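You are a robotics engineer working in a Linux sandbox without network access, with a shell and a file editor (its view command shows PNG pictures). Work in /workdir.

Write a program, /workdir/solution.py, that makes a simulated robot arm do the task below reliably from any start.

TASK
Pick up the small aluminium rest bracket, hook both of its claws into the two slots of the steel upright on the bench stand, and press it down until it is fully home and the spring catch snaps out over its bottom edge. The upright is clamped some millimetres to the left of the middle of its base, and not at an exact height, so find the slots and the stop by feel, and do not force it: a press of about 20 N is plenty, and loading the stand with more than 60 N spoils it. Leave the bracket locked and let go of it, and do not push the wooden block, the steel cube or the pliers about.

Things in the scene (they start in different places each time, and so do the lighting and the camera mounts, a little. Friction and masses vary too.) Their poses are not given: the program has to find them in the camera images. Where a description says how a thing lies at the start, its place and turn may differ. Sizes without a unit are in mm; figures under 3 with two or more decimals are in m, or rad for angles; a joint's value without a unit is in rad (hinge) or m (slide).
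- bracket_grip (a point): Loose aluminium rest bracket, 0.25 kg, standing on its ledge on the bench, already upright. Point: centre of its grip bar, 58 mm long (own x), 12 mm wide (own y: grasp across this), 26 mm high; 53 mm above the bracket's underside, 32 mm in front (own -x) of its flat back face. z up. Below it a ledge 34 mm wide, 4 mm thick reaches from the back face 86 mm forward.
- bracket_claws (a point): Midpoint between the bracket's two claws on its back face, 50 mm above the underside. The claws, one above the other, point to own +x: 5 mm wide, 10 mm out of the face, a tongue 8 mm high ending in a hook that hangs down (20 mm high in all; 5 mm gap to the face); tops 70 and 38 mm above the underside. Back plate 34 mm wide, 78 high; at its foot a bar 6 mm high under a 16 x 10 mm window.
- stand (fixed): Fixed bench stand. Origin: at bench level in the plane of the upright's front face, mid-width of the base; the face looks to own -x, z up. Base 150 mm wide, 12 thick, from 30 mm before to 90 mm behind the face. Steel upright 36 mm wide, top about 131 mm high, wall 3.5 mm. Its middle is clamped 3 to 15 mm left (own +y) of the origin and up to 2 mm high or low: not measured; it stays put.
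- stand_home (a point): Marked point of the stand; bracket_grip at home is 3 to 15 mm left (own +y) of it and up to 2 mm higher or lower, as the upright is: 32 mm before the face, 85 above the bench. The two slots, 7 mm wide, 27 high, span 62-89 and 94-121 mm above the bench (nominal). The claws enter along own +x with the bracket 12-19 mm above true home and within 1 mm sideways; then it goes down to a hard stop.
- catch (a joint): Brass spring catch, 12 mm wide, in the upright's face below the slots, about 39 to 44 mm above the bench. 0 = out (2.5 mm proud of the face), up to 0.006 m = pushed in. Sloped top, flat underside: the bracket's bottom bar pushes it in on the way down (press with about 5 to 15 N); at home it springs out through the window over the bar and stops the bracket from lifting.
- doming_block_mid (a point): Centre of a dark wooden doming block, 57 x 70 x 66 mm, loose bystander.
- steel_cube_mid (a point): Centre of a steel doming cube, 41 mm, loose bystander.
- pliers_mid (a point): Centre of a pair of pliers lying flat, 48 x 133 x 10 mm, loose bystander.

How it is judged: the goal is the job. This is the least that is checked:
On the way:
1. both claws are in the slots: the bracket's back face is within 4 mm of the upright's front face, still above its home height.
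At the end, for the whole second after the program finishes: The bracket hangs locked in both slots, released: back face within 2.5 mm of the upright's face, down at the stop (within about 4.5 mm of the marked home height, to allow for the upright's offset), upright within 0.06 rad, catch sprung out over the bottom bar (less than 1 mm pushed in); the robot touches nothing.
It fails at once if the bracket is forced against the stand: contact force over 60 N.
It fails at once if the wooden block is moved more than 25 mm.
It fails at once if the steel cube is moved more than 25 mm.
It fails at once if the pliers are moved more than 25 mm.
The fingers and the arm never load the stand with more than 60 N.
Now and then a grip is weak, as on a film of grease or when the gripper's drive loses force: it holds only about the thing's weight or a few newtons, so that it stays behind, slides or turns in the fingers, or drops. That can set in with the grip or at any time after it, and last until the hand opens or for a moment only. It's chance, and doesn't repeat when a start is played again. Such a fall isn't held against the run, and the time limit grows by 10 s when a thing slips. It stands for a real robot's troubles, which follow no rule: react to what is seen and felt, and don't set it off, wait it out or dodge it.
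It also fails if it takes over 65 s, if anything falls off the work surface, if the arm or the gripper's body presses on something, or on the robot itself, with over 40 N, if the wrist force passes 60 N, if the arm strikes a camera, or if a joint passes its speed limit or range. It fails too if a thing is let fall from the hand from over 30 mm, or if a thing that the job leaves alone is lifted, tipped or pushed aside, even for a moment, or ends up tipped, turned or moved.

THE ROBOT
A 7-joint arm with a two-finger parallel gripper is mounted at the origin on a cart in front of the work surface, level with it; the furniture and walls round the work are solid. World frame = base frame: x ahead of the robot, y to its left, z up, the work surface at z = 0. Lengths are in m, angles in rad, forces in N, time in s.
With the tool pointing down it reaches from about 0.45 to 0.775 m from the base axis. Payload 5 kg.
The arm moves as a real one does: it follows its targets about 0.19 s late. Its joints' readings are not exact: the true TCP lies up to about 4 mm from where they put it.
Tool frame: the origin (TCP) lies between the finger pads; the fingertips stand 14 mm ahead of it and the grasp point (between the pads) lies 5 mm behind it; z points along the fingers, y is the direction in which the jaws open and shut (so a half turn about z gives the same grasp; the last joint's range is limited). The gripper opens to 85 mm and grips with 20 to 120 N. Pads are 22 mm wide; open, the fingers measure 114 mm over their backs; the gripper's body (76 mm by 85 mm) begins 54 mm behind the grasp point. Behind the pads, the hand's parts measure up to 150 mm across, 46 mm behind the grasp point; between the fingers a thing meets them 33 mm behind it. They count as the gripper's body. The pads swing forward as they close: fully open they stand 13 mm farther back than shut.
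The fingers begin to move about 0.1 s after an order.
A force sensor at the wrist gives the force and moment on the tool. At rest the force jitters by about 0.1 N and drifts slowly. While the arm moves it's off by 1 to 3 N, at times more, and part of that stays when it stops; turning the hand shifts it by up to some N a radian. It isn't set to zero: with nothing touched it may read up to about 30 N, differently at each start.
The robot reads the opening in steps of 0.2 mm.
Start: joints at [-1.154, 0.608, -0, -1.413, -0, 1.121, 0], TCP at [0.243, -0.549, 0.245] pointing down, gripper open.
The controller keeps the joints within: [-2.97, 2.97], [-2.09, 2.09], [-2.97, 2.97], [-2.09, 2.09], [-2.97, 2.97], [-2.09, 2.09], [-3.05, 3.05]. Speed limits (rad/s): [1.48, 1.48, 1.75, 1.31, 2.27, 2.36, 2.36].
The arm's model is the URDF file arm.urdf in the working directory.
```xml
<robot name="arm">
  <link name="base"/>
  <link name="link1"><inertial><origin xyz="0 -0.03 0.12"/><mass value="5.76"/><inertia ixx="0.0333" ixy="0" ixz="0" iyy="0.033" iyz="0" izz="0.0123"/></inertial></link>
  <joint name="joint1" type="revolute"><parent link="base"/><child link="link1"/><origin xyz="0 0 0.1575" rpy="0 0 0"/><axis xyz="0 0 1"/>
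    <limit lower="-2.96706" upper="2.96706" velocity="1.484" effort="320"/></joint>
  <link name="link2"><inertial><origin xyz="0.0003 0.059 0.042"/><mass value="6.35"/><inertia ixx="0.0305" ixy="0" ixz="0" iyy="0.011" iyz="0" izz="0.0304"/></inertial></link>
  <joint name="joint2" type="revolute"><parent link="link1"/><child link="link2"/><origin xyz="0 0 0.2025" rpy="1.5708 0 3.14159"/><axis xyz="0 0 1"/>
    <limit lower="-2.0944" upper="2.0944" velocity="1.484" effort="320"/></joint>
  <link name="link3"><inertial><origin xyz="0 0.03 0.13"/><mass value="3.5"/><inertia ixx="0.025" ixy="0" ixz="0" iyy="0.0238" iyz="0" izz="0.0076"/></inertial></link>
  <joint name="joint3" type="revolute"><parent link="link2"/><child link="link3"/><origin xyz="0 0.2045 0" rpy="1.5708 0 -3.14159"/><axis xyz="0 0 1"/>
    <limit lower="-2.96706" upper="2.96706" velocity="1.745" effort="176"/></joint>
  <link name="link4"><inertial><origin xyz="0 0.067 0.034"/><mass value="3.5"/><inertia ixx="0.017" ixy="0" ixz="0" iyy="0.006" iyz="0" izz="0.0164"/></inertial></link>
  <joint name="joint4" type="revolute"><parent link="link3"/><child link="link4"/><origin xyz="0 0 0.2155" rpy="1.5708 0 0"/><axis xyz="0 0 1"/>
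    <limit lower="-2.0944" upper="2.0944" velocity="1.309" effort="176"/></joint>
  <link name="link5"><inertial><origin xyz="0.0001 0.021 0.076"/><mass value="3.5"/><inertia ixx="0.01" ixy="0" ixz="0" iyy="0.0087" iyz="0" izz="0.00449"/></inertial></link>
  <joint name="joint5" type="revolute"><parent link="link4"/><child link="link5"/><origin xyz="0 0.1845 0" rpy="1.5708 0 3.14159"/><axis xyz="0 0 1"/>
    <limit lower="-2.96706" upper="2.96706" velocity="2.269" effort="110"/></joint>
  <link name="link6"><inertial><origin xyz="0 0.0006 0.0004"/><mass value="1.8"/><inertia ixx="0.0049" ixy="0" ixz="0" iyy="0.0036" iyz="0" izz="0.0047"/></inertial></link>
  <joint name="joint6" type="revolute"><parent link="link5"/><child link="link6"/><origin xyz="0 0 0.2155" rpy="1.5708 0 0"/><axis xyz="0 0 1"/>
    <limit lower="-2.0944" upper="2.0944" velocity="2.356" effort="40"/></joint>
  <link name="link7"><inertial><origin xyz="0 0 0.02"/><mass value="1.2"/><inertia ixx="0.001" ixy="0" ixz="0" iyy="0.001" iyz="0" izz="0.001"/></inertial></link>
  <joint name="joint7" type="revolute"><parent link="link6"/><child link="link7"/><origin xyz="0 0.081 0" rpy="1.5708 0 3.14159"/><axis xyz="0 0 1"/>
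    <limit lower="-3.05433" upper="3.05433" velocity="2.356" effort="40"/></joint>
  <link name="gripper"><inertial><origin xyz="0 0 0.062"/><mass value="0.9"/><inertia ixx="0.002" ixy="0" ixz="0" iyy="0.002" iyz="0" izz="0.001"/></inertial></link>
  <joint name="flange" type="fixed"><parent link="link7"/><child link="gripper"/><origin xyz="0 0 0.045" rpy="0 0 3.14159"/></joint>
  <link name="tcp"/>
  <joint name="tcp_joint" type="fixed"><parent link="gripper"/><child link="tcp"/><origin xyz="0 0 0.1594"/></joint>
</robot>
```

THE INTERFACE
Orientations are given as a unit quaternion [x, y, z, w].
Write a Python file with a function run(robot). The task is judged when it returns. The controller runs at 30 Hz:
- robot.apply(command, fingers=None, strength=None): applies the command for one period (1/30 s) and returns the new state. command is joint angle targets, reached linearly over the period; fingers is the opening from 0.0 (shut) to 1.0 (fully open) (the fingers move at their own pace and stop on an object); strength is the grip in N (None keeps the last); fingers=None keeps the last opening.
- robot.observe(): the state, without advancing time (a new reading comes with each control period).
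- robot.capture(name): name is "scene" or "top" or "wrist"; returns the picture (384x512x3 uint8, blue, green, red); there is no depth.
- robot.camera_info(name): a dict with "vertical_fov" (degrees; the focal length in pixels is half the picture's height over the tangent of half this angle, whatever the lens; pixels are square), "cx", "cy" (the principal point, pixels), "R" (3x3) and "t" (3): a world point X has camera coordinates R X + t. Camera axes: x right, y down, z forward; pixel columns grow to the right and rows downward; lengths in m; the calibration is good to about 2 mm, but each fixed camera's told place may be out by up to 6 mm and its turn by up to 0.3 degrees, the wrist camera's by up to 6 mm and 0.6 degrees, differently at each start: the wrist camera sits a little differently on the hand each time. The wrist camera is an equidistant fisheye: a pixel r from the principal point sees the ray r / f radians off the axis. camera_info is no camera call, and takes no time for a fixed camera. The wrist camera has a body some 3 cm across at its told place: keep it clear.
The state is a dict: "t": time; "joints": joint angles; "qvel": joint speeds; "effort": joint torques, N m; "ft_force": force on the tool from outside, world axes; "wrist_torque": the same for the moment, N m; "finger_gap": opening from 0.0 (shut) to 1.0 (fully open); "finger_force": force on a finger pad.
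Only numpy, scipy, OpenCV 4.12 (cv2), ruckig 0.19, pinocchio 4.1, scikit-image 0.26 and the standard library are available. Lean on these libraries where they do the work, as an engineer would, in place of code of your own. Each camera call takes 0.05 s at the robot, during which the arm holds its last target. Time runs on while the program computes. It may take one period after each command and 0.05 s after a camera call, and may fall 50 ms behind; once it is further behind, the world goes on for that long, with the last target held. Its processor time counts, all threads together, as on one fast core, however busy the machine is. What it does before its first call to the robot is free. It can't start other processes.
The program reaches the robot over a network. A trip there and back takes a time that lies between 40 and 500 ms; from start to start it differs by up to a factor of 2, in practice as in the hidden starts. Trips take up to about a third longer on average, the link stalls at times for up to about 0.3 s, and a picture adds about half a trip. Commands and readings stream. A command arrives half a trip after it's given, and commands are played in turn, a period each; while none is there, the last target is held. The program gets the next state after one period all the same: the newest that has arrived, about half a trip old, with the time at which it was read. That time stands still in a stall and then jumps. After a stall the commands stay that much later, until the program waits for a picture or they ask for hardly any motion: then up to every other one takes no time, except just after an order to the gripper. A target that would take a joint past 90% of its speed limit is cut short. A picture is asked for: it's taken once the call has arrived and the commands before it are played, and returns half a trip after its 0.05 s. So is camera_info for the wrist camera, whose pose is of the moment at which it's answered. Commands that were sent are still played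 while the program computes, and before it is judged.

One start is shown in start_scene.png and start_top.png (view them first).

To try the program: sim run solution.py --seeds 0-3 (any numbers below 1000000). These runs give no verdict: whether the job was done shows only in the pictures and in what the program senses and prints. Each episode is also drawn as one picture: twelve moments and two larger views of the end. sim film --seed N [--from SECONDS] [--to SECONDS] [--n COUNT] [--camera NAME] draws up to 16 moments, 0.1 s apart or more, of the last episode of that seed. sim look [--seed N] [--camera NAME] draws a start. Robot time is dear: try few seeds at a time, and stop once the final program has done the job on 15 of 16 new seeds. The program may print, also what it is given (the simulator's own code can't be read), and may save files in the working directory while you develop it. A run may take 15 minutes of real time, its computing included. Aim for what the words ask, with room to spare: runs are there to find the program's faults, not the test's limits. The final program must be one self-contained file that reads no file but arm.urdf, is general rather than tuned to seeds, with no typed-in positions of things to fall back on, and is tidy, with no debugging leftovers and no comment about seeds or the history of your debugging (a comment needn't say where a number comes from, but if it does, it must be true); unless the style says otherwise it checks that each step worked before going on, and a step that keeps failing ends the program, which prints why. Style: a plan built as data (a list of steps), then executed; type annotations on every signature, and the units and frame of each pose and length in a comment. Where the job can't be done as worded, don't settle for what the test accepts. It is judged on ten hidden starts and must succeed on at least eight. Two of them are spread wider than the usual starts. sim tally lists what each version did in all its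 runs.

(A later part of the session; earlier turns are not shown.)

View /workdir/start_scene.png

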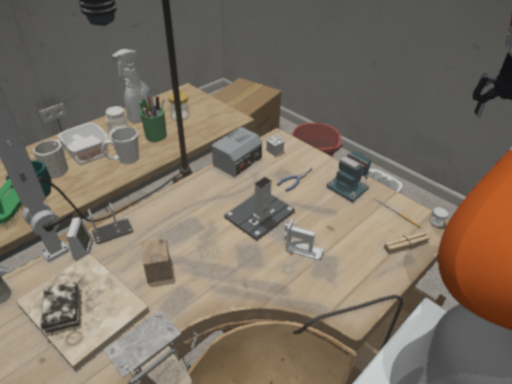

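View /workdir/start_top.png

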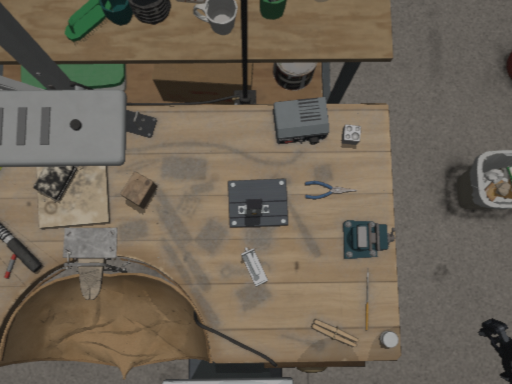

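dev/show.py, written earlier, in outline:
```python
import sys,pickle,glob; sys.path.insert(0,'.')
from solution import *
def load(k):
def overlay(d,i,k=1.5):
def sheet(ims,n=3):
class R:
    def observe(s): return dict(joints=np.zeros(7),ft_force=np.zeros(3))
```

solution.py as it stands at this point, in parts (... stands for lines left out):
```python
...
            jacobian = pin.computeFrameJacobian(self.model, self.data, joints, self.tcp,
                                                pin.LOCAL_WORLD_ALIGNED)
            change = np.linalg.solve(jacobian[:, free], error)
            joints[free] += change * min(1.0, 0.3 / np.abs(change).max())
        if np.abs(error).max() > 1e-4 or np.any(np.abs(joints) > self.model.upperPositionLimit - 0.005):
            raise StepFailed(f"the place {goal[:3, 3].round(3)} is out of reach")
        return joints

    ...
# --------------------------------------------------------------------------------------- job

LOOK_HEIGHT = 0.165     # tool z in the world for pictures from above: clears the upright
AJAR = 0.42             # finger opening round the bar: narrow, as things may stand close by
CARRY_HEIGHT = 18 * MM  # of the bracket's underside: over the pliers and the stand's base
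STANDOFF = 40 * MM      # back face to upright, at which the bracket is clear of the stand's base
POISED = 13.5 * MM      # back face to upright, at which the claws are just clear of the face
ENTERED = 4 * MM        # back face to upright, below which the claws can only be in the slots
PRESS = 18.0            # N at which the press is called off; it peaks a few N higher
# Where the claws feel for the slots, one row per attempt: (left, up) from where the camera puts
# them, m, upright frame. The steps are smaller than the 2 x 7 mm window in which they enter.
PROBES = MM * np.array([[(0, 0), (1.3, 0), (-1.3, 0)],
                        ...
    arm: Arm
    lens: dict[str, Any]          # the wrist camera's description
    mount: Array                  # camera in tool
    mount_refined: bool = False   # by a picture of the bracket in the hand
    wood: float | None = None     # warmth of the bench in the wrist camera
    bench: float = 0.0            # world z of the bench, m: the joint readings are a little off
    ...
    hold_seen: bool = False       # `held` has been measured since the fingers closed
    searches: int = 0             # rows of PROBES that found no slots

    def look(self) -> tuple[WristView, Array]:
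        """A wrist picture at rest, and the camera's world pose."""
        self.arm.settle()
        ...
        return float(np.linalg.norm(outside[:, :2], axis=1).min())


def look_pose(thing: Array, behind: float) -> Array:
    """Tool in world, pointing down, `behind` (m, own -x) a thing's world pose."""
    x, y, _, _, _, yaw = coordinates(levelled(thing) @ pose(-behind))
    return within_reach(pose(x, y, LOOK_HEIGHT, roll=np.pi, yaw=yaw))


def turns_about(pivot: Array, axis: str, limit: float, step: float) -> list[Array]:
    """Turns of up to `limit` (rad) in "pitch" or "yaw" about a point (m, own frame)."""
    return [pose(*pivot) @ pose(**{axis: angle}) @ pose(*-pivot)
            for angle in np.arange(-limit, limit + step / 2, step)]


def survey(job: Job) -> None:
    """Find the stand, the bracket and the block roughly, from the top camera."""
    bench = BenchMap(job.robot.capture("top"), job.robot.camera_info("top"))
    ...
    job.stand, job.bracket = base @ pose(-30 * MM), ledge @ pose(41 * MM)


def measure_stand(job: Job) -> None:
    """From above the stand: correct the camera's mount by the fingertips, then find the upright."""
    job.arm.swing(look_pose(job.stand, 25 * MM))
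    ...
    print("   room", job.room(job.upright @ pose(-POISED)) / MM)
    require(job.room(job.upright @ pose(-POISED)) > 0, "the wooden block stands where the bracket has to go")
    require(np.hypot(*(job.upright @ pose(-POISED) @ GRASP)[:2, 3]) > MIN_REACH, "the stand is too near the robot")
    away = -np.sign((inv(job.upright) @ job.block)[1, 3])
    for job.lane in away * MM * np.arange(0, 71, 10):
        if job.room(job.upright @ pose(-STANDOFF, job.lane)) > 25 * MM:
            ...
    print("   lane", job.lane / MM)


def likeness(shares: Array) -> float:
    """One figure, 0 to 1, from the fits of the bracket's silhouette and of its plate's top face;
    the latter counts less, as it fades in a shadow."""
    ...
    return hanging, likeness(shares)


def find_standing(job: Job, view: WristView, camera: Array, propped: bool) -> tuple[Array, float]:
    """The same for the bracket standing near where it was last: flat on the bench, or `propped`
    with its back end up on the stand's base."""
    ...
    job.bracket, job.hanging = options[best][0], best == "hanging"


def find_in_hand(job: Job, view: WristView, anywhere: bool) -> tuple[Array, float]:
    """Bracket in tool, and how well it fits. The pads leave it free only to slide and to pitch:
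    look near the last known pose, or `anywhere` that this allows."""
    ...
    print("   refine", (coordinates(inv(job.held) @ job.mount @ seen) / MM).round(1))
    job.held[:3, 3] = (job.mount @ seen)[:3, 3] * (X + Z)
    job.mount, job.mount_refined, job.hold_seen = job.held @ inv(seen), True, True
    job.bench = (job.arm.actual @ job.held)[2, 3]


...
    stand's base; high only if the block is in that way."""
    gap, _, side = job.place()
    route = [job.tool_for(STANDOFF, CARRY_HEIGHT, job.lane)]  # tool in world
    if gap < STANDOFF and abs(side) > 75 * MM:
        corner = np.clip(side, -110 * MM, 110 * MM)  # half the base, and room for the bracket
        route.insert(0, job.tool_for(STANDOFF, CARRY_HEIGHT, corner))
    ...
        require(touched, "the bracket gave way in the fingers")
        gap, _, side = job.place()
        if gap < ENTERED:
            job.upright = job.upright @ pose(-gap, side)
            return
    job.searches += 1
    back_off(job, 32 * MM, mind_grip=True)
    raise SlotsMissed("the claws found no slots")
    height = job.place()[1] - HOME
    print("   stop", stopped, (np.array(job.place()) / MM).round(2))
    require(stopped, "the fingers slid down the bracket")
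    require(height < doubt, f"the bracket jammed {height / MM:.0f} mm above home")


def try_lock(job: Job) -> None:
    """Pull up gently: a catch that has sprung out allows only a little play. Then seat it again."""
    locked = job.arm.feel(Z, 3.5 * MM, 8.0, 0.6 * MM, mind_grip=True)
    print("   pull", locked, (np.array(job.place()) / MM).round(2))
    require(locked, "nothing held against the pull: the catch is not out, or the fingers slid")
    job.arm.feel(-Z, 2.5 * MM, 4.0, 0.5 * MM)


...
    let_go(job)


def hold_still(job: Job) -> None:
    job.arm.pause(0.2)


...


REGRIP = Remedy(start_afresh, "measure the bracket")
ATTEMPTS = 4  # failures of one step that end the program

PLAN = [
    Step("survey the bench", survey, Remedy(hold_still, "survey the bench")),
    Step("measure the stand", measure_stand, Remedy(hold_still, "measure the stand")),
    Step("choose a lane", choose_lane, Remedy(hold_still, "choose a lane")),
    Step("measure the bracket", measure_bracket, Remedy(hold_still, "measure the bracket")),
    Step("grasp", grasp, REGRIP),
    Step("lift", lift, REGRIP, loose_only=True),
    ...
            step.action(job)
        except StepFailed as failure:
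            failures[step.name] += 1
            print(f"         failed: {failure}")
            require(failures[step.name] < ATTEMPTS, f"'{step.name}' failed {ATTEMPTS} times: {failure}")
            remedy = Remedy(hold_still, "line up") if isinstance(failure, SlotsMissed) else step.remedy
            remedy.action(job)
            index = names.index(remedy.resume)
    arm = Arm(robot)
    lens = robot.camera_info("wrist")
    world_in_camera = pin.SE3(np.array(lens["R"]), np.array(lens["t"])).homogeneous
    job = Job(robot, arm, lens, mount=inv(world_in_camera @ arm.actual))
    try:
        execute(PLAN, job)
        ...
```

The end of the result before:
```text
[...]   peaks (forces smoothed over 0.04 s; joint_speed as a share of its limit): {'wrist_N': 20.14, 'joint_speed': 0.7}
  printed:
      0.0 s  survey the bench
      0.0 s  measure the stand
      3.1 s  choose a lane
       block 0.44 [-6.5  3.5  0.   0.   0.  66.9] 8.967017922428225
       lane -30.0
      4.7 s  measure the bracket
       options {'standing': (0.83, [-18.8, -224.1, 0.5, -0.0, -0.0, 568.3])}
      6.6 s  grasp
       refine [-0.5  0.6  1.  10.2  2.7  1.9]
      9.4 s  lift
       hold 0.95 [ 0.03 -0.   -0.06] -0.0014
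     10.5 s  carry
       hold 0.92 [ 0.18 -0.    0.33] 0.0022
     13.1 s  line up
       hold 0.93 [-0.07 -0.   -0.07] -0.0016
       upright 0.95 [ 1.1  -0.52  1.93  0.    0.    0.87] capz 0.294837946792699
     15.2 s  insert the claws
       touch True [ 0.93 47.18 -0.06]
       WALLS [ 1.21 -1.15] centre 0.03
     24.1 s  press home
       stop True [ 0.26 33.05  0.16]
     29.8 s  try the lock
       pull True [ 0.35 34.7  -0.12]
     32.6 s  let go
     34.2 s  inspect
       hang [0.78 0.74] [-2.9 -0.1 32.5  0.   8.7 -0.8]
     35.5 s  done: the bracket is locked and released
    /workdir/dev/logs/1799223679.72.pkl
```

```bash
cd /workdir; cat > dev/t10.py <<'EOF'
from show import *
def ray(i,p):
    f=192/np.tan(np.radians(i['vertical_fov'])/2); d=i['R'].T@np.array([(p[0]-i['cx'])/f,(p[1]-i['cy'])/f,1]); return -i['R'].T@i['t'],d/np.linalg.norm(d)
def tri(rs):
    A=sum(np.eye(3)-np.outer(d,d) for o,d in rs); return np.linalg.solve(A,sum((np.eye(3)-np.outer(d,d))@o for o,d in rs))
o,v,l=pickle.load(open('dev/ex0.pkl','rb')); tp=o['top'][0][112:142,70:102]
rs=[];seen=set()
for f in sorted(glob.glob('dev/logs/*.pkl')):
    d=pickle.load(open(f,'rb')); i=dict(d['marks'])['top']; k=round(i['t'][0],4)
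    if k in seen: continue
    seen.add(k); m=cv2.matchTemplate(d['pics'][0][1][60:200,20:150],tp,cv2.TM_CCOEFF_NORMED); y,x=np.unravel_index(m.argmax(),m.shape); rs.append(ray(i,(x+20+15.5,y+60+14.5)))
print(len(rs),'lamp knob',tri(rs))
P=tri(rs); oo,dd=ray(o['top'][1],(136,165)); print('near corner',oo+dd*(P[2]-oo[2])/dd[2])
print('motor',tri([ray(o['top'][1],(165,8)),ray(o['scene'][1],(73,16))]))
EOF
python3 dev/t10.py
```

```text
18 lamp knob [0.57913765 0.14288224 0.77522944]
near corner [0.53960039 0.08584163 0.77522944]
motor [0.8717799  0.1065243  0.47499869]
```

```bash
cd /workdir; python3 - <<'EOF'
import re
s=open('solution.py').read()
def rep(a,b):
    global s
    assert s.count(a)>=1,a
    s=s.replace(a,b)
def between(a,b,new):
    global s
    i=s.index(a); j=s.index(b,i); s=s[:i]+new+s[j:]
s=re.sub(r'\n *print\("   [^\n]*','',s)
between("def look_pose(","def turns_about(",'''def look_pose(thing: Array, behind: float) -> Array:
    """Tool in world, pointing down, about `behind` (m, own -x) a thing's world pose."""
    x, y, _, _, _, yaw = coordinates(levelled(thing) @ pose(-behind))
    radius = np.hypot(x, y)
    stretch = np.clip(radius, MIN_REACH, LOOK_REACH) / radius
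    return pose(stretch * x, stretch * y, LOOK_HEIGHT, roll=np.pi, yaw=yaw)


''')
rep("AJAR = 0.42 ","LOOK_REACH = 0.70       # m from the base axis, for these: tools hang over the back of the bench\nAJAR = 0.42 ")
between("def survey(","def measure_stand(",'''def spot_bracket(bench: BenchMap) -> Array:
    """The standing bracket's rough world pose; it may be the wrong way round."""
    middle, match = bench.rectangle(bench.metal, bench.wood, 92 * MM, 36 * MM)
    require(match > 0.55, "the top camera shows no standing bracket")
    return middle @ pose(41 * MM)


def survey(job: Job) -> None:
    """Find the stand, the bracket and the block roughly, from the top camera."""
    bench = job.bench_map()
    middle, match = bench.rectangle(bench.metal * bench.dark, bench.wood, 120 * MM, 150 * MM)
    require(match > 0.5, "the top camera does not show the stand")
    job.stand = middle @ pose(-30 * MM)
    job.block, match = bench.rectangle(bench.reddish, 1 - bench.reddish, 63 * MM, 76 * MM)
    require(match > 0.2, "the top camera does not show the wooden block")
    job.bracket = spot_bracket(bench)


''')
rep('''    def look(self)''','''    def bench_map(self) -> BenchMap:
        return BenchMap(self.robot.capture("top"), self.robot.camera_info("top"))

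    def look(self)''')
between("    away = -np.sign(","def likeness(",'''    lanes = -np.sign((inv(job.upright) @ job.block)[1, 3]) * MM * np.arange(0, 71, 10)  # upright y, m
    roomy = [lane for lane in lanes if job.room(job.upright @ pose(-STANDOFF, lane)) > 25 * MM]
    job.lane = float(roomy[0] if roomy else lanes[-1])


''')
between("def find_standing(","def find_in_hand(",'''def find_standing(job: Job, view: WristView, camera: Array, attitude: Array) -> tuple[Array, float]:
    """The same for the bracket standing near where it was last, in one of the ATTITUDES."""
    x, y, _, _, _, yaw = coordinates(job.bracket)
    span, turn = (44 * MM, 0.6) if job.handled else (24 * MM, 0.1)  # m and rad
    seen = inv(camera) @ pose(x, y, job.bench, yaw=yaw)
    seen = scan(view, LOOSE_LOOKS, seen, (span, span, 0), 4 * MM,
                [about @ attitude for about in turns_about(-40 * MM * X, "yaw", turn, 0.1)])
    seen = scan(view, LOOSE_LOOKS, seen, (3 * MM, 3 * MM, 0), MM, turns_about(-40 * MM * X, "yaw", 0.06, 0.03))
    propped = attitude[2, 3] > 0
    spread = [3 * MM, 3 * MM, MM, 0.01, 0.02, 0.05] if propped else [3 * MM, 3 * MM, 0, 0, 0, 0.05]
    seen, shares = fit(view, LOOSE_LOOKS, seen, spread, (3, 2, 2))
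    bracket = camera @ seen
    if propped:  # on the base, with its claws clear of the upright's face
        possible = job.over_base(bracket @ pose(3 * MM)) and (inv(job.upright) @ bracket)[0, 3] < -7 * MM
    else:
        possible = not job.over_base(bracket @ pose(-3 * MM))
    return bracket, likeness(shares) if possible else 0.0


def measure_bracket(job: Job) -> None:
    """Find from above exactly where the bracket is, and whether it stands, leans or hangs."""
    job.arm.swing(look_pose(job.bracket, 80 * MM))
    view, camera = job.look()
    options = {"standing": find_standing(job, view, camera, ATTITUDES["standing"])}
    if not job.handled:
        options["reversed"] = find_standing(job, view, camera, ATTITUDES["reversed"])
    elif np.linalg.norm((job.bracket - job.upright)[:2, 3]) < 0.12:
        options["propped"] = find_standing(job, view, camera, ATTITUDES["propped"])
        options["hanging"] = find_hanging(job, view, camera)
    best = max(options, key=lambda name: options[name][1])
    require(options[best][1] > 0.5, "the wrist camera does not show the bracket where it should be")
    job.bracket, job.hanging = options[best][0], best == "hanging"
    report(f"the bracket is {best} (match {options[best][1]:.2f})")
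    if best == "reversed":
        job.arm.swing(look_pose(job.bracket, 80 * MM))


''')
rep('''# Where the claws feel''','''ATTITUDES = {           # how the loose bracket may rest: its pose in the one that it was thought to have
    "standing": pose(),
    "reversed": pose(-82 * MM, yaw=np.pi),
    "propped": pose(z=14 * MM, pitch=-0.16)}  # fallen with its back end on the stand's base
# Where the claws feel''')
rep('''def look_pose(''','''def report(finding: str) -> None:
    print(f"           {finding}")


def look_pose(''')
rep('print(f"         failed: {failure}")','report(f"failed: {failure}")')
rep('''            joints[free] += change * min(1.0, 0.3 / np.abs(change).max())
''','''            joints[free] += change * min(1.0, 0.3 / np.abs(change).max())
        joints[6] = (joints[6] + np.pi) % (2 * np.pi) - np.pi
''')
rep("    job.bench = (job.arm.actual @ job.held)[2, 3]","    job.bench = job.upright[2, 3] = (job.arm.actual @ job.held)[2, 3]")
between("    if gap < STANDOFF and abs(side) > 75","    swept =",'''    if gap < 25 * MM and not job.over_base(job.bracket):  # beside the base, or behind it
        corner = np.copysign(110 * MM, side)  # upright y: half the base, and room for the bracket
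        route.insert(0, job.tool_for(STANDOFF, CARRY_HEIGHT, corner))
        if abs(side) < abs(corner):
            route.insert(0, job.tool_for(gap, CARRY_HEIGHT, corner))
''')
rep('''            job.upright = job.upright @ pose(-gap, side)
''','''            job.upright = job.upright @ pose(-gap, side)
            report(f"the claws went in {side / MM:+.1f} mm sideways from where the camera put the slots")
''')
rep('''mm above home")
''','''mm above home")
    report(f"the stop was felt {height / MM:+.1f} mm from where it was expected")
''')
between("    locked = job.arm.feel(Z","    job.arm.feel(-Z, 2.5",'''    stop = job.place()[1]
    locked = job.arm.feel(Z, 3.5 * MM, 8.0, 0.6 * MM, mind_grip=True)
    require(locked, "nothing held against the pull: the catch is not out, or the fingers slid")
    report(f"the catch held against the pull after {(job.place()[1] - stop) / MM:.1f} mm")
''')
rep('''def hold_still(job: Job) -> None:
''','''def search_bench(job: Job) -> None:
    """Move out of the top camera's way, and look for the bracket on the whole bench."""
    job.arm.swing(job.parked)
    job.arm.settle()
    job.bracket = spot_bracket(job.bench_map())


def hold_still(job: Job) -> None:
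''')
rep('measure_bracket, Remedy(hold_still,','measure_bracket, Remedy(search_bench,')
rep("    mount_refined: bool = False ","    parked: Array                 # tool in world at the start, where it hides nothing\n    mount_refined: bool = False ")
rep("mount=inv(world_in_camera @ arm.actual))","mount=inv(world_in_camera @ arm.actual), parked=arm.target)")
rep('''            remedy = Remedy(hold_still, "line up") if isinstance(failure, SlotsMissed) else step.remedy''','''            remedy = LOOK_AGAIN if isinstance(failure, SlotsMissed) else step.remedy''')
rep('''ATTEMPTS = 4''','''LOOK_AGAIN = Remedy(hold_still, "line up")  # when the slots were missed with a sound grip
ATTEMPTS = 4''')
open('solution.py','w').write(s)
EOF
cat solution.py; awk 'length>112' solution.py | wc -l
```

```text
"""Hang the rest bracket on the bench stand's upright and press it home until the catch locks.

Units: m, rad, N, s, unless a comment says otherwise. A pose is a 4x4 matrix; "b in a" takes
coordinates in frame b to frame a. Frames:
  world    the robot's base, as the joint readings give it; z up, bench at z = 0
  tool     the TCP; z along the fingers, y the way the jaws move, the camera on the +x side
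  camera   x right, y down, z forward
  bracket  origin mid-width at the foot of the back face; x along the claws, z up
  upright  origin mid-width in the front face, at the level that its nominal heights count from;
           x into the face, z up
"""
from __future__ import annotations

import itertools
from collections import Counter
from dataclasses import dataclass, field
from typing import Any, Callable, Sequence

import cv2
import numpy as np
import pinocchio as pin
from ruckig import InputParameter, Ruckig, Synchronization, Trajectory
from scipy.ndimage import map_coordinates
from scipy.optimize import least_squares
from scipy.spatial.transform import Rotation

Array = np.ndarray
MM = 1e-3  # m
X, Y, Z = np.eye(3)


class StepFailed(Exception):
    """A step's own check found that it did not work."""


class SlotsMissed(StepFailed):
    """The claws met the upright's face wherever they felt."""


def require(condition: bool, complaint: str) -> None:
    if not condition:
        raise StepFailed(complaint)


# ---------------------------------------------------------------------------------- geometry

def pose(x: float = 0.0, y: float = 0.0, z: float = 0.0,
         roll: float = 0.0, pitch: float = 0.0, yaw: float = 0.0) -> Array:
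    """Pose from a place (m) and turns (rad) about the parent frame's x, y and z."""
    result = np.eye(4)
    result[:3, :3] = pin.rpy.rpyToMatrix(roll, pitch, yaw)
    result[:3, 3] = x, y, z
    return result


def coordinates(frame: Array) -> Array:
    """The six arguments of pose() that give this pose."""
    return np.r_[frame[:3, 3], pin.rpy.matrixToRpy(frame[:3, :3])]


def levelled(frame: Array) -> Array:
    """The same world pose with its z axis straight up."""
    return pose(*frame[:3, 3], yaw=coordinates(frame)[5])


def shifted(frame: Array, offset: Array) -> Array:
    """The pose moved by an offset (m) in its parent frame."""
    return pose(*offset) @ frame


def transform(frame: Array, points: Array) -> Array:
    """Points (m) given in a frame, expressed in that frame's parent."""
    return points @ frame[:3, :3].T + frame[:3, 3]


def box(x: tuple[float, float], y: tuple[float, float], z: tuple[float, float]) -> Array:
    """The corners (m) of a box whose extents are given in mm."""
    return MM * np.array(list(itertools.product(x, y, z)), float)


inv = np.linalg.inv

# Shapes as convex parts, typed in mm. Sizes not in the task text were measured from pictures.
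PLATE = [box((-4, 0), (-17, 17), (0, 78)),                      # bracket frame: back plate,
         box((5, 10), (-2.5, 2.5), (50, 70)), box((0, 10), (-2.5, 2.5), (62, 70)),  # claws
         box((5, 10), (-2.5, 2.5), (18, 38)), box((0, 10), (-2.5, 2.5), (30, 38))]
LEDGE = [box((-86, 0), (-17, 17), (0, 4)), box((-86, -83), (-17, 17), (0, 12))]      # and its lip
HANDLE = [box((-61, -3), (-5.5, 5.5), (40, 65.5)), box((-61, -51), (-4, 4), (4, 40))]  # bar, post
TOP_FACES = [box((-4, 0), (-17, 17), (78, 78)), box((0.5, 10), (-2.5, 2.5), (70, 70))]  # plate, claw
BASE = [box((-30, 90), (-75, 75), (0, 10))]                     # stand's frame, less the rounding
COLUMN = [box((0, 22), (-16, 34), (0, 132))]                    # all that the upright may fill
CAP = [box((-0.7, 22.7), (-18.7, 18.7), (130.3, 131.3))]        # upright frame: its black top
PADS = [box((-10, 10), (43.1 * s, 50.5 * s), (-18, -0.2)) for s in (1, -1)]  # tool frame, open
FINGERS = ([box((-14, 14), (46 * s, 62 * s), (-60, -12)) for s in (1, -1)]   # the rest of them
           + [box((-10, 10), (43.1 * s, 50.5 * s), (-38, -17)) for s in (1, -1)])
BLOCK = [box((-28.5, 28.5), (-35, 35), (0, 66))]                # its own frame, on the bench
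SHUT_FINGERS = [box((-45, -17), (-24, 24), (38, 90))]           # bracket frame, as they hold it

UPRIGHT_OFFSET = 9 * MM   # middle of the range in which the upright is clamped, stand's y
HOME = 32 * MM            # height of the bracket's origin when it is home, upright frame
ENTRY = HOME + 15.5 * MM  # its height in the middle of the window in which the claws enter
GRASP = pose(-31 * MM, 0.0, 53 * MM, roll=np.pi)  # tool in bracket: pads over the centre of mass


# ------------------------------------------------------------------------------------ vision

WOOD_WARMTH = 0.32  # log(red / blue) of the bench, above that of the aluminium in the same light


def warmth(image: Array) -> Array:
    """log(red / blue): tells wood from metal, and hardly changes in a shadow."""
    colours = cv2.GaussianBlur(image.astype(np.float32), (0, 0), 0.5) + 2.0
    return np.log(colours[..., 2] / colours[..., 0])


def redness(image: Array) -> Array:
    """A hue that tells the wooden block from the bench, in light and shadow."""
    blue, green, red = cv2.split(np.log(cv2.GaussianBlur(image.astype(np.float32), (0, 0), 1.0) + 2.0))
    return red - 1.6 * green + 0.6 * blue


def focal_length(info: dict[str, Any], image: Array) -> float:
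    """In pixels."""
    return image.shape[0] / 2 / np.tan(np.radians(info["vertical_fov"]) / 2)


class BenchMap:
    """The top camera's picture laid on a grid just above the bench."""

    CELL = 3 * MM
    XS = np.arange(0.30, 0.90, CELL)   # world, m: the part of the bench near the arm's reach
    YS = np.arange(-0.42, 0.42, CELL)
    LEVEL = 15 * MM                    # world z

    def __init__(self, image: Array, info: dict[str, Any]) -> None:
        x, y = np.meshgrid(self.XS, self.YS, indexing="ij")
        rays = np.dstack([x, y, np.full_like(x, self.LEVEL)]) @ np.transpose(info["R"]) + info["t"]
        pixels = focal_length(info, image) * rays[..., :2] / rays[..., 2:] + (info["cx"], info["cy"])
        plan = cv2.remap(image, pixels.astype(np.float32), None, cv2.INTER_LINEAR,
                         borderMode=cv2.BORDER_REPLICATE)
        self.in_reach = np.hypot(x, y) < 0.84
        middle = (np.abs(np.hypot(x, y) - 0.6) < 0.15) & (np.abs(y) < 0.25)
        tint, grey = warmth(plan), plan.mean(axis=2, dtype=np.float32)
        usual = np.median(tint[middle])
        self.wood = np.clip(0.5 + (tint - 0.47 * usual) / 0.08, 0, 1)
        self.metal = (1 - self.wood) * np.clip((tint - usual + 0.62) / 0.1, 0, 1)
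        self.dark = np.clip((1.05 - grey / np.median(grey[middle])) / 0.25, 0, 1)
        hue = redness(plan)
        self.reddish = self.wood * np.clip((hue - np.median(hue[middle]) - 0.01) / 0.02, 0, 1)

    def rectangle(self, inside: Array, around: Array, length: float, width: float) -> tuple[Array, float]:
        """World pose of the centre of the best patch of this size (m, own x and y) and these looks,
        its x axis pointing away from the robot; and the match, 0 to 1."""
        rim = 12 * MM
        reach = int(np.hypot(length / 2 + rim, width / 2 + rim) / self.CELL) + 2
        x, y = self.CELL * np.mgrid[-reach:reach + 1, -reach:reach + 1].astype(np.float32)
        best = (np.eye(4), 0.0)
        for yaw in np.radians(np.arange(-90, 90, 5)):
            outside = np.maximum(np.abs(x * np.cos(yaw) + y * np.sin(yaw)) - length / 2,
                                 np.abs(y * np.cos(yaw) - x * np.sin(yaw)) - width / 2)
            core = np.clip(0.5 - outside / self.CELL, 0, 1)
            ring = np.clip(0.5 - (outside - rim) / self.CELL, 0, 1) - core
            match = (self.in_reach * cv2.filter2D(inside, -1, core / core.sum())
                     * cv2.filter2D(around, -1, ring / ring.sum()))
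            i, j = np.unravel_index(match.argmax(), match.shape)
            if match[i, j] > best[1]:
                best = (pose(self.XS[i], self.YS[j], yaw=yaw), float(match[i, j]))
        return best


class WristView:
    """One fisheye picture, and its cues: images that fall across a thing's outline, going out."""

    def __init__(self, image: Array, info: dict[str, Any], wood: float | None) -> None:
        """`wood` is the bench's warmth, or None to measure it in this picture."""
        self.focal = focal_length(info, image)
        self.centre = np.array([info["cx"], info["cy"]])  # pixels
        self.size = np.array(image.shape[1::-1])          # pixels
        above_fingers = image[:2 * len(image) // 3]
        self.wood = float(np.quantile(warmth(above_fingers), 0.65)) if wood is None else wood
        colours = cv2.GaussianBlur(image.astype(np.float32), (0, 0), 0.6)
        grey = colours.mean(axis=2)
        light = cv2.GaussianBlur(grey, (0, 0), 5) + 10
        excess_red = (colours[..., 2] * np.exp(WOOD_WARMTH - self.wood) - colours[..., 0]) / light
        self.cues = {"cool": -excess_red, "neutral": -np.abs(excess_red),
                     "dark": -grey / light, "bright": 0.7 * grey / light, "reddish": 8 * redness(image)}

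    def pixels(self, points: Array) -> Array:
        """Where points (m, camera frame) appear."""
        radius = np.hypot(points[..., 0], points[..., 1])[..., None] + 1e-12
        angle = np.arctan2(radius, points[..., 2:])
        return self.centre + self.focal * angle * points[..., :2] / radius

    def fall(self, cues: Sequence[str], pixels: Array, outward: Array) -> Array:
        """The most by which any of the cues falls from `pixels - outward` to `pixels + outward`."""
        ends = np.moveaxis(np.stack([pixels - outward, pixels + outward]), -1, 0)[::-1]
        return np.max([np.subtract(*map_coordinates(self.cues[cue], ends, order=1, mode="nearest"))
                       for cue in cues], axis=0)

    def nearest_edges(self, cues: Sequence[str], pixels: Array, normals: Array, reach: float) -> Array:
        """How far (pixels, up to `reach`) along each normal the cues fall most; NaN if nowhere."""
        steps = np.arange(-reach - 0.5, reach + 0.6, 0.5)
        fall = self.fall(cues, pixels[:, None] + steps[:, None] * normals[:, None], normals[:, None])
        fall = np.minimum(fall, 0.2 + 0.3 * fall)  # a strong edge is hardly likelier than a clear one
        peak = 1 + np.argmax((fall * np.exp(-0.5 * (steps / reach) ** 2))[:, 1:-1], axis=1)
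        before, at, after = (fall[np.arange(len(peak)), peak + k] for k in (-1, 0, 1))
        between = 0.5 * (before - after) / np.minimum(before - 2 * at + after, -1e-9)
        return np.where(at > 0.05, steps[peak] + 0.5 * np.clip(between, -1, 1), np.nan)


@dataclass(frozen=True)
class Outline:
    """The joint outline of convex parts (m, own frame), and the cues in which it shows."""
    cues: Sequence[str]
    spacing: float  # m between outline points
    parts: Sequence[Array]
    screens: Sequence[Array] = ()  # parts that may hide it, but whose own outline is not used

    def trace(self, view: WristView, seen: Array) -> tuple[Array, Array]:
        """Outline points (m, own frame) and their outward normals in the picture, when the own
        frame's pose in the camera is `seen`."""
        def flat(points: Array) -> Array:
            in_camera = transform(seen, points)
            return in_camera[:, :2] / in_camera[:, 2:]

        def right_of(start: Array, end: Array) -> Array:
            along = (end - start) / (np.linalg.norm(end - start, axis=1, keepdims=True) + 1e-12)
            return np.c_[along[:, 1], -along[:, 0]]

        rims = [part[cv2.convexHull(flat(part).astype(np.float32), returnPoints=False).ravel()]
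                for part in (*self.parts, *self.screens)]
        starts = np.vstack(rims[:len(self.parts)])
        spans = np.vstack([np.roll(rim, -1, axis=0) - rim for rim in rims[:len(self.parts)]])
        counts = (np.linalg.norm(spans, axis=1) / self.spacing).astype(int)
        shares = np.concatenate([(np.arange(n) + 0.5) / max(n, 1) for n in counts])[:, None]
        spans = np.repeat(spans, counts, axis=0)
        points = np.repeat(starts, counts, axis=0) + shares * spans
        ahead = points + 1e-3 * spans

        just_outside = flat(points) + 2.5 / view.focal * right_of(flat(points), flat(ahead))
        pixels = view.pixels(transform(seen, points))
        keep = np.all((pixels > 4) & (pixels < view.size - 5), axis=1)
        for corners in map(flat, rims):
            normals = right_of(corners, np.roll(corners, -1, axis=0))
            keep &= np.any(just_outside @ normals.T > np.sum(corners * normals, axis=1), axis=1)
        return points[keep], right_of(pixels, view.pixels(transform(seen, ahead)))[keep]


FINGERTIP_LOOKS = [Outline(["cool"], MM, PADS, FINGERS)]
BASE_LOOKS = [Outline(["cool"], 4 * MM, BASE, COLUMN)]
CAP_LOOKS = [Outline(["dark"], MM, CAP)]
LOOSE_LOOKS = [Outline(["neutral", "bright"], 2 * MM, PLATE + LEDGE + HANDLE),
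               Outline(["bright"], 2 * MM, TOP_FACES[:1])]
HANGING_LOOKS = [Outline(["neutral", "bright"], 2 * MM, PLATE[:1] + LEDGE + HANDLE), LOOSE_LOOKS[1]]
BLOCK_LOOKS = [Outline(["reddish"], 2 * MM, BLOCK)]
HELD_LOOKS = [Outline(["neutral"], 2 * MM, PLATE + LEDGE, SHUT_FINGERS), Outline(["bright"], MM, TOP_FACES)]


def scan(view: WristView, looks: Sequence[Outline], seen: Array, span: Sequence[float], step: float,
         turns: Sequence[Array] = (np.eye(4),)) -> Array:
    """The pose (thing in camera) near `seen` whose outlines have the most contrast. Tries shifts of
    up to `span` (m, own x, y and z) on a grid of `step` (m), each with the `turns` (own frame)."""
    axes = [step * np.arange(-round(half / step), round(half / step) + 1) for half in span]
    shifts = np.array(list(itertools.product(*axes))) @ seen[:3, :3].T  # camera frame
    best = (seen, 0.0)
    for turn, score in zip(turns, np.zeros((len(turns), len(shifts)))):
        for outline in looks:
            points, normals = outline.trace(view, seen @ turn)
            some = slice(None, None, 1 + len(points) // 80)
            in_camera = transform(seen @ turn, points[some])
            pixels = view.pixels(in_camera + shifts[:, None])
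            outward = normals[some] * (0.7 + 0.5 * step * view.focal / in_camera[:, 2:])
            contrast = view.fall(outline.cues, pixels, outward)
            score += np.clip(contrast, -0.25, 0.25).sum(axis=1) * some.step
        if score.max() > best[1]:
            best = (shifted(seen @ turn, shifts[score.argmax()]), score.max())
    return best[0]


def fit(view: WristView, looks: Sequence[Outline], seen: Array, spread: Sequence[float],
        reaches: Sequence[float] = (5, 3, 2, 2)) -> tuple[Array, Array]:
    """Lay a thing's outlines on the picture's edges, starting from `seen` (thing in camera).
    `spread` is how far off its six coordinates may be (m and rad, own frame; 0 = known), and
    `reaches` how far (pixels) each round looks for edges.
    Returns the pose, and for each outline the share of it that lies on an edge."""
    def moved(change: Array) -> Array:
< truncated lines 287-651 >
... turns_about(50 * MM * Z, "pitch", 0.04, 0.04))
    _, shares = fit(view, HANGING_LOOKS, seen, [MM, MM, 3 * MM, 0, 0.01, 0.01], (3, 2, 2))
    return hanging, likeness(shares)


def find_standing(job: Job, view: WristView, camera: Array, attitude: Array) -> tuple[Array, float]:
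    """The same for the bracket standing near where it was last, in one of the ATTITUDES."""
    x, y, _, _, _, yaw = coordinates(job.bracket)
    span, turn = (44 * MM, 0.6) if job.handled else (24 * MM, 0.1)  # m and rad
    seen = inv(camera) @ pose(x, y, job.bench, yaw=yaw)
    seen = scan(view, LOOSE_LOOKS, seen, (span, span, 0), 4 * MM,
                [about @ attitude for about in turns_about(-40 * MM * X, "yaw", turn, 0.1)])
    seen = scan(view, LOOSE_LOOKS, seen, (3 * MM, 3 * MM, 0), MM, turns_about(-40 * MM * X, "yaw", 0.06, 0.03))
    propped = attitude[2, 3] > 0
    spread = [3 * MM, 3 * MM, MM, 0.01, 0.02, 0.05] if propped else [3 * MM, 3 * MM, 0, 0, 0, 0.05]
    seen, shares = fit(view, LOOSE_LOOKS, seen, spread, (3, 2, 2))
    bracket = camera @ seen
    if propped:  # on the base, with its claws clear of the upright's face
        possible = job.over_base(bracket @ pose(3 * MM)) and (inv(job.upright) @ bracket)[0, 3] < -7 * MM
    else:
        possible = not job.over_base(bracket @ pose(-3 * MM))
    return bracket, likeness(shares) if possible else 0.0


def measure_bracket(job: Job) -> None:
    """Find from above exactly where the bracket is, and whether it stands, leans or hangs."""
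    job.arm.swing(look_pose(job.bracket, 80 * MM))
    view, camera = job.look()
    options = {"standing": find_standing(job, view, camera, ATTITUDES["standing"])}
    if not job.handled:
        options["reversed"] = find_standing(job, view, camera, ATTITUDES["reversed"])
    elif np.linalg.norm((job.bracket - job.upright)[:2, 3]) < 0.12:
        options["propped"] = find_standing(job, view, camera, ATTITUDES["propped"])
        options["hanging"] = find_hanging(job, view, camera)
    best = max(options, key=lambda name: options[name][1])
    require(options[best][1] > 0.5, "the wrist camera does not show the bracket where it should be")
    job.bracket, job.hanging = options[best][0], best == "hanging"
    report(f"the bracket is {best} (match {options[best][1]:.2f})")
    if best == "reversed":
        job.arm.swing(look_pose(job.bracket, 80 * MM))


def find_in_hand(job: Job, view: WristView, anywhere: bool) -> tuple[Array, float]:
    """Bracket in tool, and how well it fits. The pads leave it free only to slide and to pitch:
    look near the last known pose, or `anywhere` that this allows."""
    seen = inv(job.mount) @ job.held
    if anywhere:
        seen = scan(view, HELD_LOOKS, seen @ pose(z=-12 * MM), (12 * MM, 0, 18 * MM), 2 * MM,
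                    turns_about(GRASP[:3, 3], "pitch", 0.6, 0.05))
    seen = scan(view, HELD_LOOKS, seen, (3 * MM, 0, 3 * MM), MM)
    seen, (share, _) = fit(view, HELD_LOOKS, seen, [2 * MM, 0, 2 * MM, 0, 0.03, 0])
    return job.mount @ seen, share


def refine_mount(job: Job, view: WristView) -> None:
    """Use the bracket as a calibration target: gripped where it stands on the bench, it is centred
    on the tool and square to it."""
    seen = scan(view, HELD_LOOKS, inv(job.mount) @ job.held, (4 * MM, 3 * MM, 5 * MM), MM)
    seen, (share, _) = fit(view, HELD_LOOKS, seen, [2 * MM] * 3 + [0.005] * 3)
    require(share > 0.55, "the bracket is not where it should be in the hand")
    job.held[:3, 3] = (job.mount @ seen)[:3, 3] * (X + Z)
    job.mount, job.mount_refined, job.hold_seen = job.held @ inv(seen), True, True
    job.bench = job.upright[2, 3] = (job.arm.actual @ job.held)[2, 3]


def grasp(job: Job) -> None:
    """Close on the grip bar: over the centre of mass, or nearer the plate if that is out of reach."""
    arm = job.arm
    grips = [pose(forward) @ GRASP for forward in MM * np.arange(0, 13, 3)]  # tool in bracket
    grips = [grip for grip in grips if np.hypot(*(job.bracket @ grip)[:2, 3]) >= MIN_REACH]
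    require(bool(grips), "the bracket is too near the robot to be gripped from above")
    goal = job.bracket @ grips[0]
    job.held, job.handled, arm.opening = inv(grips[0]), True, AJAR
    arm.glide(goal @ pose(z=-40 * MM))
    arm.glide(goal, speed=0.1)
    arm.tare()
    arm.close_fingers()
    require(0.08 < arm.state["finger_gap"] < 0.18, "the fingers did not close on the grip bar")
    arm.check_grip()
    job.hold_seen = False
    if not job.mount_refined:
        refine_mount(job, job.look()[0])


def check_hold(job: Job, view: WristView) -> None:
    """Measure how the bracket sits between the pads; fail if it has moved, or is far off."""
    held, share = find_in_hand(job, view, anywhere=not job.hold_seen)
    slip = coordinates(pose(*-GRASP[:3, 3]) @ inv(job.held) @ held @ pose(*GRASP[:3, 3]))
    shift, turn = (2.5 * MM, 0.03) if job.hold_seen else (5 * MM, 0.06)  # m and rad, at the pads
    require(share > 0.55 and np.abs(slip[:3]).max() < shift and abs(slip[4]) < turn,
            "the bracket has slipped in the fingers")
    job.held, job.hold_seen = held, True


def lift(job: Job) -> None:
    """Raise the bracket just clear, and see that it came along."""
    job.arm.glide(shifted(job.arm.target, CARRY_HEIGHT * Z), mind_grip=True)
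    if not job.over_base(job.bracket):  # against the base its outline does not show: see carry()
        check_hold(job, job.look()[0])


def carry(job: Job) -> None:
    """Bring the bracket to the front of the upright: low, where a fall does no harm, and round the
    stand's base; high only if the block is in that way."""
    gap, _, side = job.place()
    route = [job.tool_for(STANDOFF, CARRY_HEIGHT, job.lane)]  # tool in world
    if gap < 25 * MM and not job.over_base(job.bracket):  # beside the base, or behind it
        corner = np.copysign(110 * MM, side)  # upright y: half the base, and room for the bracket
        route.insert(0, job.tool_for(STANDOFF, CARRY_HEIGHT, corner))
        if abs(side) < abs(corner):
            route.insert(0, job.tool_for(gap, CARRY_HEIGHT, corner))
    swept = [pin.SE3.Interpolate(pin.SE3(start), pin.SE3(end), share).homogeneous
             for start, end in itertools.pairwise([job.arm.target, *route]) for share in np.linspace(0, 1, 12)]
    room = [job.room(tool @ job.held) for tool in swept]
    if min(room) < min(20 * MM, room[0] - MM, room[-1] - MM):
        route = [shifted(tool, BLOCK[0][:, 2].max() * Z) for tool in (job.arm.target, *route)] + route[-1:]
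    for tool in route:
        job.arm.glide(tool, mind_grip=True)
    check_hold(job, job.look()[0])


def slide_to(job: Job, gap: float, side: float, mind_grip: bool) -> None:
    """Move the held bracket level, to this gap and side (m, as in Job.tool_for)."""
    x, y, _ = (inv(job.upright) @ job.arm.target @ job.held)[:3, 3]
    job.arm.glide(shifted(job.arm.target, job.upright[:3, :3] @ (-gap - x, side - y, 0)), 0.06, mind_grip)


def back_off(job: Job, gap: float, mind_grip: bool) -> None:
    """From the face, draw the claws clear, and go by way of the lane to this gap (m)."""
    if job.lane:
        slide_to(job, POISED, job.place()[2], mind_grip)
        slide_to(job, POISED, job.lane, mind_grip)
    slide_to(job, gap, job.lane or job.place()[2], mind_grip)


def line_up(job: Job) -> None:
    """At the height of the slots, measure the bracket and the upright's top in one picture."""
    job.arm.glide(job.tool_for(32 * MM, ENTRY, job.lane), mind_grip=True)
    view, camera = job.look()
    check_hold(job, view)
    seen = scan(view, CAP_LOOKS, inv(camera) @ job.upright, (3.5 * MM, 3.5 * MM, 4 * MM), 0.5 * MM)
    seen, (share,) = fit(view, CAP_LOOKS, seen, [MM, MM, MM, 0, 0, 0.005], (2, 2, 2))
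    require(share > 0.5, "the wrist camera does not show the upright's top")
    # A picture gives the direction of the top far better than its distance, which is also known
    # from the bench's level to within the 2 mm of the clamping: split the difference, along the ray.
    measured = camera @ seen
    rise = np.clip((measured[2, 3] - job.bench) / 2, -2 * MM, 2 * MM)
    ray = transform(measured, CAP[0].mean(axis=0)) - camera[:3, 3]
    job.upright = levelled(shifted(measured, ray * (job.bench + rise - measured[2, 3]) / ray[2]))
    if job.lane:
        slide_to(job, POISED, job.lane, mind_grip=True)


def insert(job: Job) -> None:
    """Feel for the slots: the claws either stop on the face, or go in until the plate does."""
    for side, up in PROBES[min(job.searches, len(PROBES) - 1)]:
        job.arm.glide(job.tool_for(POISED, ENTRY + up, side), speed=0.06, mind_grip=True)
        job.arm.tare()
        touched = job.arm.feel(job.upright[:3, 0], POISED + 3.5 * MM, 5.0, 1.4 * MM, mind_grip=True)
        require(touched, "the bracket gave way in the fingers")
        gap, _, side = job.place()
        if gap < ENTERED:
            job.upright = job.upright @ pose(-gap, side)
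            report(f"the claws went in {side / MM:+.1f} mm sideways from where the camera put the slots")
            return
    job.searches += 1
    back_off(job, 32 * MM, mind_grip=True)
    raise SlotsMissed("the claws found no slots")


def press(job: Job) -> None:
    """Press the bracket down over the catch, to the hard stop."""
    doubt = 7.5 * MM if job.hanging else 4.5 * MM  # of the bracket's height on the upright
    stopped = job.arm.feel(-Z, job.place()[1] - HOME + doubt, PRESS, 0.7 * MM, mind_grip=True)
    height = job.place()[1] - HOME
    require(stopped, "the fingers slid down the bracket")
    require(height < doubt, f"the bracket jammed {height / MM:.0f} mm above home")
    report(f"the stop was felt {height / MM:+.1f} mm from where it was expected")


def try_lock(job: Job) -> None:
    """Pull up gently: a catch that has sprung out allows only a little play. Then seat it again."""
    stop = job.place()[1]
    locked = job.arm.feel(Z, 3.5 * MM, 8.0, 0.6 * MM, mind_grip=True)
    require(locked, "nothing held against the pull: the catch is not out, or the fingers slid")
    report(f"the catch held against the pull after {(job.place()[1] - stop) / MM:.1f} mm")
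    job.arm.feel(-Z, 2.5 * MM, 4.0, 0.5 * MM)


def let_go(job: Job) -> None:
    """Open the fingers and draw them off the bar."""
    arm = job.arm
    arm.settle()
    job.bracket = arm.actual @ job.held
    arm.open_fingers(AJAR)
    arm.glide(arm.target @ pose(z=-45 * MM))


def inspect(job: Job) -> None:
    """See from above that the bracket still hangs on the upright."""
    job.arm.swing(look_pose(job.bracket, 80 * MM))
    _, share = find_hanging(job, *job.look())
    require(share > 0.4, "the bracket is not seen on the upright")


def set_down(job: Job) -> None:
    """Lower a bracket that may have slipped in the fingers until it is on the bench."""
    arm = job.arm
    gap, height, _ = job.place()
    if gap < STANDOFF - 5 * MM and abs(height - ENTRY) < 15 * MM:
        back_off(job, STANDOFF, mind_grip=False)
    held, share = find_in_hand(job, job.look()[0], anywhere=True)
    if share > 0.55:
        job.held = held
    clearance = transform(arm.target @ job.held, LEDGE[0])[:, 2].min() - job.bench
    if share > 0.55 and clearance > 4 * MM:
        arm.glide(shifted(arm.target, (4 * MM - clearance) * Z), speed=0.08)
        clearance = 4 * MM
    if clearance > MM and job.arm.holds_something():
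        arm.tare()
        arm.feel(-Z, clearance + MM, 4.0, 0.8 * MM)


def start_afresh(job: Job) -> None:
    """Get the bracket out of the hand safely, wherever it is, so that it can be gripped anew."""
    job.arm.settle()
    if job.arm.holds_something() and not job.hanging:
        gap, height, side = job.place()
        if gap > ENTERED or abs(side) > 20 * MM:
            set_down(job)
        elif height > HOME + 5 * MM:  # in the slots: go down until the hooks can take it
            job.arm.feel(-Z, height - HOME - 4 * MM, PRESS, 0.7 * MM)
    let_go(job)


def search_bench(job: Job) -> None:
    """Move out of the top camera's way, and look for the bracket on the whole bench."""
    job.arm.swing(job.parked)
    job.arm.settle()
    job.bracket = spot_bracket(job.bench_map())


def hold_still(job: Job) -> None:
    job.arm.pause(0.2)


@dataclass(frozen=True)
class Remedy:
    """What to do about a failure, and the step from which to go on afterwards."""
    action: Callable[[Job], None]
    resume: str


@dataclass(frozen=True)
class Step:
    name: str
    action: Callable[[Job], None]
    remedy: Remedy
    loose_only: bool = False  # left out if the bracket already hangs in the slots


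REGRIP = Remedy(start_afresh, "measure the bracket")
LOOK_AGAIN = Remedy(hold_still, "line up")  # when the slots were missed with a sound grip
ATTEMPTS = 4  # failures of one step that end the program

PLAN = [
    Step("survey the bench", survey, Remedy(hold_still, "survey the bench")),
    Step("measure the stand", measure_stand, Remedy(hold_still, "measure the stand")),
    Step("choose a lane", choose_lane, Remedy(hold_still, "choose a lane")),
    Step("measure the bracket", measure_bracket, Remedy(search_bench, "measure the bracket")),
    Step("grasp", grasp, REGRIP),
    Step("lift", lift, REGRIP, loose_only=True),
    Step("carry", carry, REGRIP, loose_only=True),
    Step("line up", line_up, REGRIP, loose_only=True),
    Step("insert the claws", insert, REGRIP, loose_only=True),
    Step("press home", press, REGRIP),
    Step("try the lock", try_lock, REGRIP),
    Step("let go", let_go, Remedy(hold_still, "let go")),
    Step("inspect", inspect, Remedy(hold_still, "measure the bracket")),
]


def execute(plan: Sequence[Step], job: Job) -> None:
    """Work through the plan. Raises StepFailed if a step keeps failing or a remedy fails."""
    names = [step.name for step in plan]
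    failures: Counter[str] = Counter()
    index = 0
    while index < len(plan):
        step = plan[index]
        index += 1
        if step.loose_only and job.hanging:
            continue
        print(f"{job.arm.state['t']:5.1f} s  {step.name}")
        try:
            step.action(job)
        except StepFailed as failure:
            failures[step.name] += 1
            report(f"failed: {failure}")
            require(failures[step.name] < ATTEMPTS, f"'{step.name}' failed {ATTEMPTS} times: {failure}")
            remedy = LOOK_AGAIN if isinstance(failure, SlotsMissed) else step.remedy
            remedy.action(job)
            index = names.index(remedy.resume)


def run(robot: Any) -> None:
    cv2.setNumThreads(1)
    arm = Arm(robot)
    lens = robot.camera_info("wrist")
    world_in_camera = pin.SE3(np.array(lens["R"]), np.array(lens["t"])).homogeneous
    job = Job(robot, arm, lens, mount=inv(world_in_camera @ arm.actual), parked=arm.target)
    try:
        execute(PLAN, job)
        print(f"{arm.state['t']:5.1f} s  done: the bracket is locked and released")
    except StepFailed as failure:
        print(f"{arm.state['t']:5.1f} s  gave up: {failure}")
1
```

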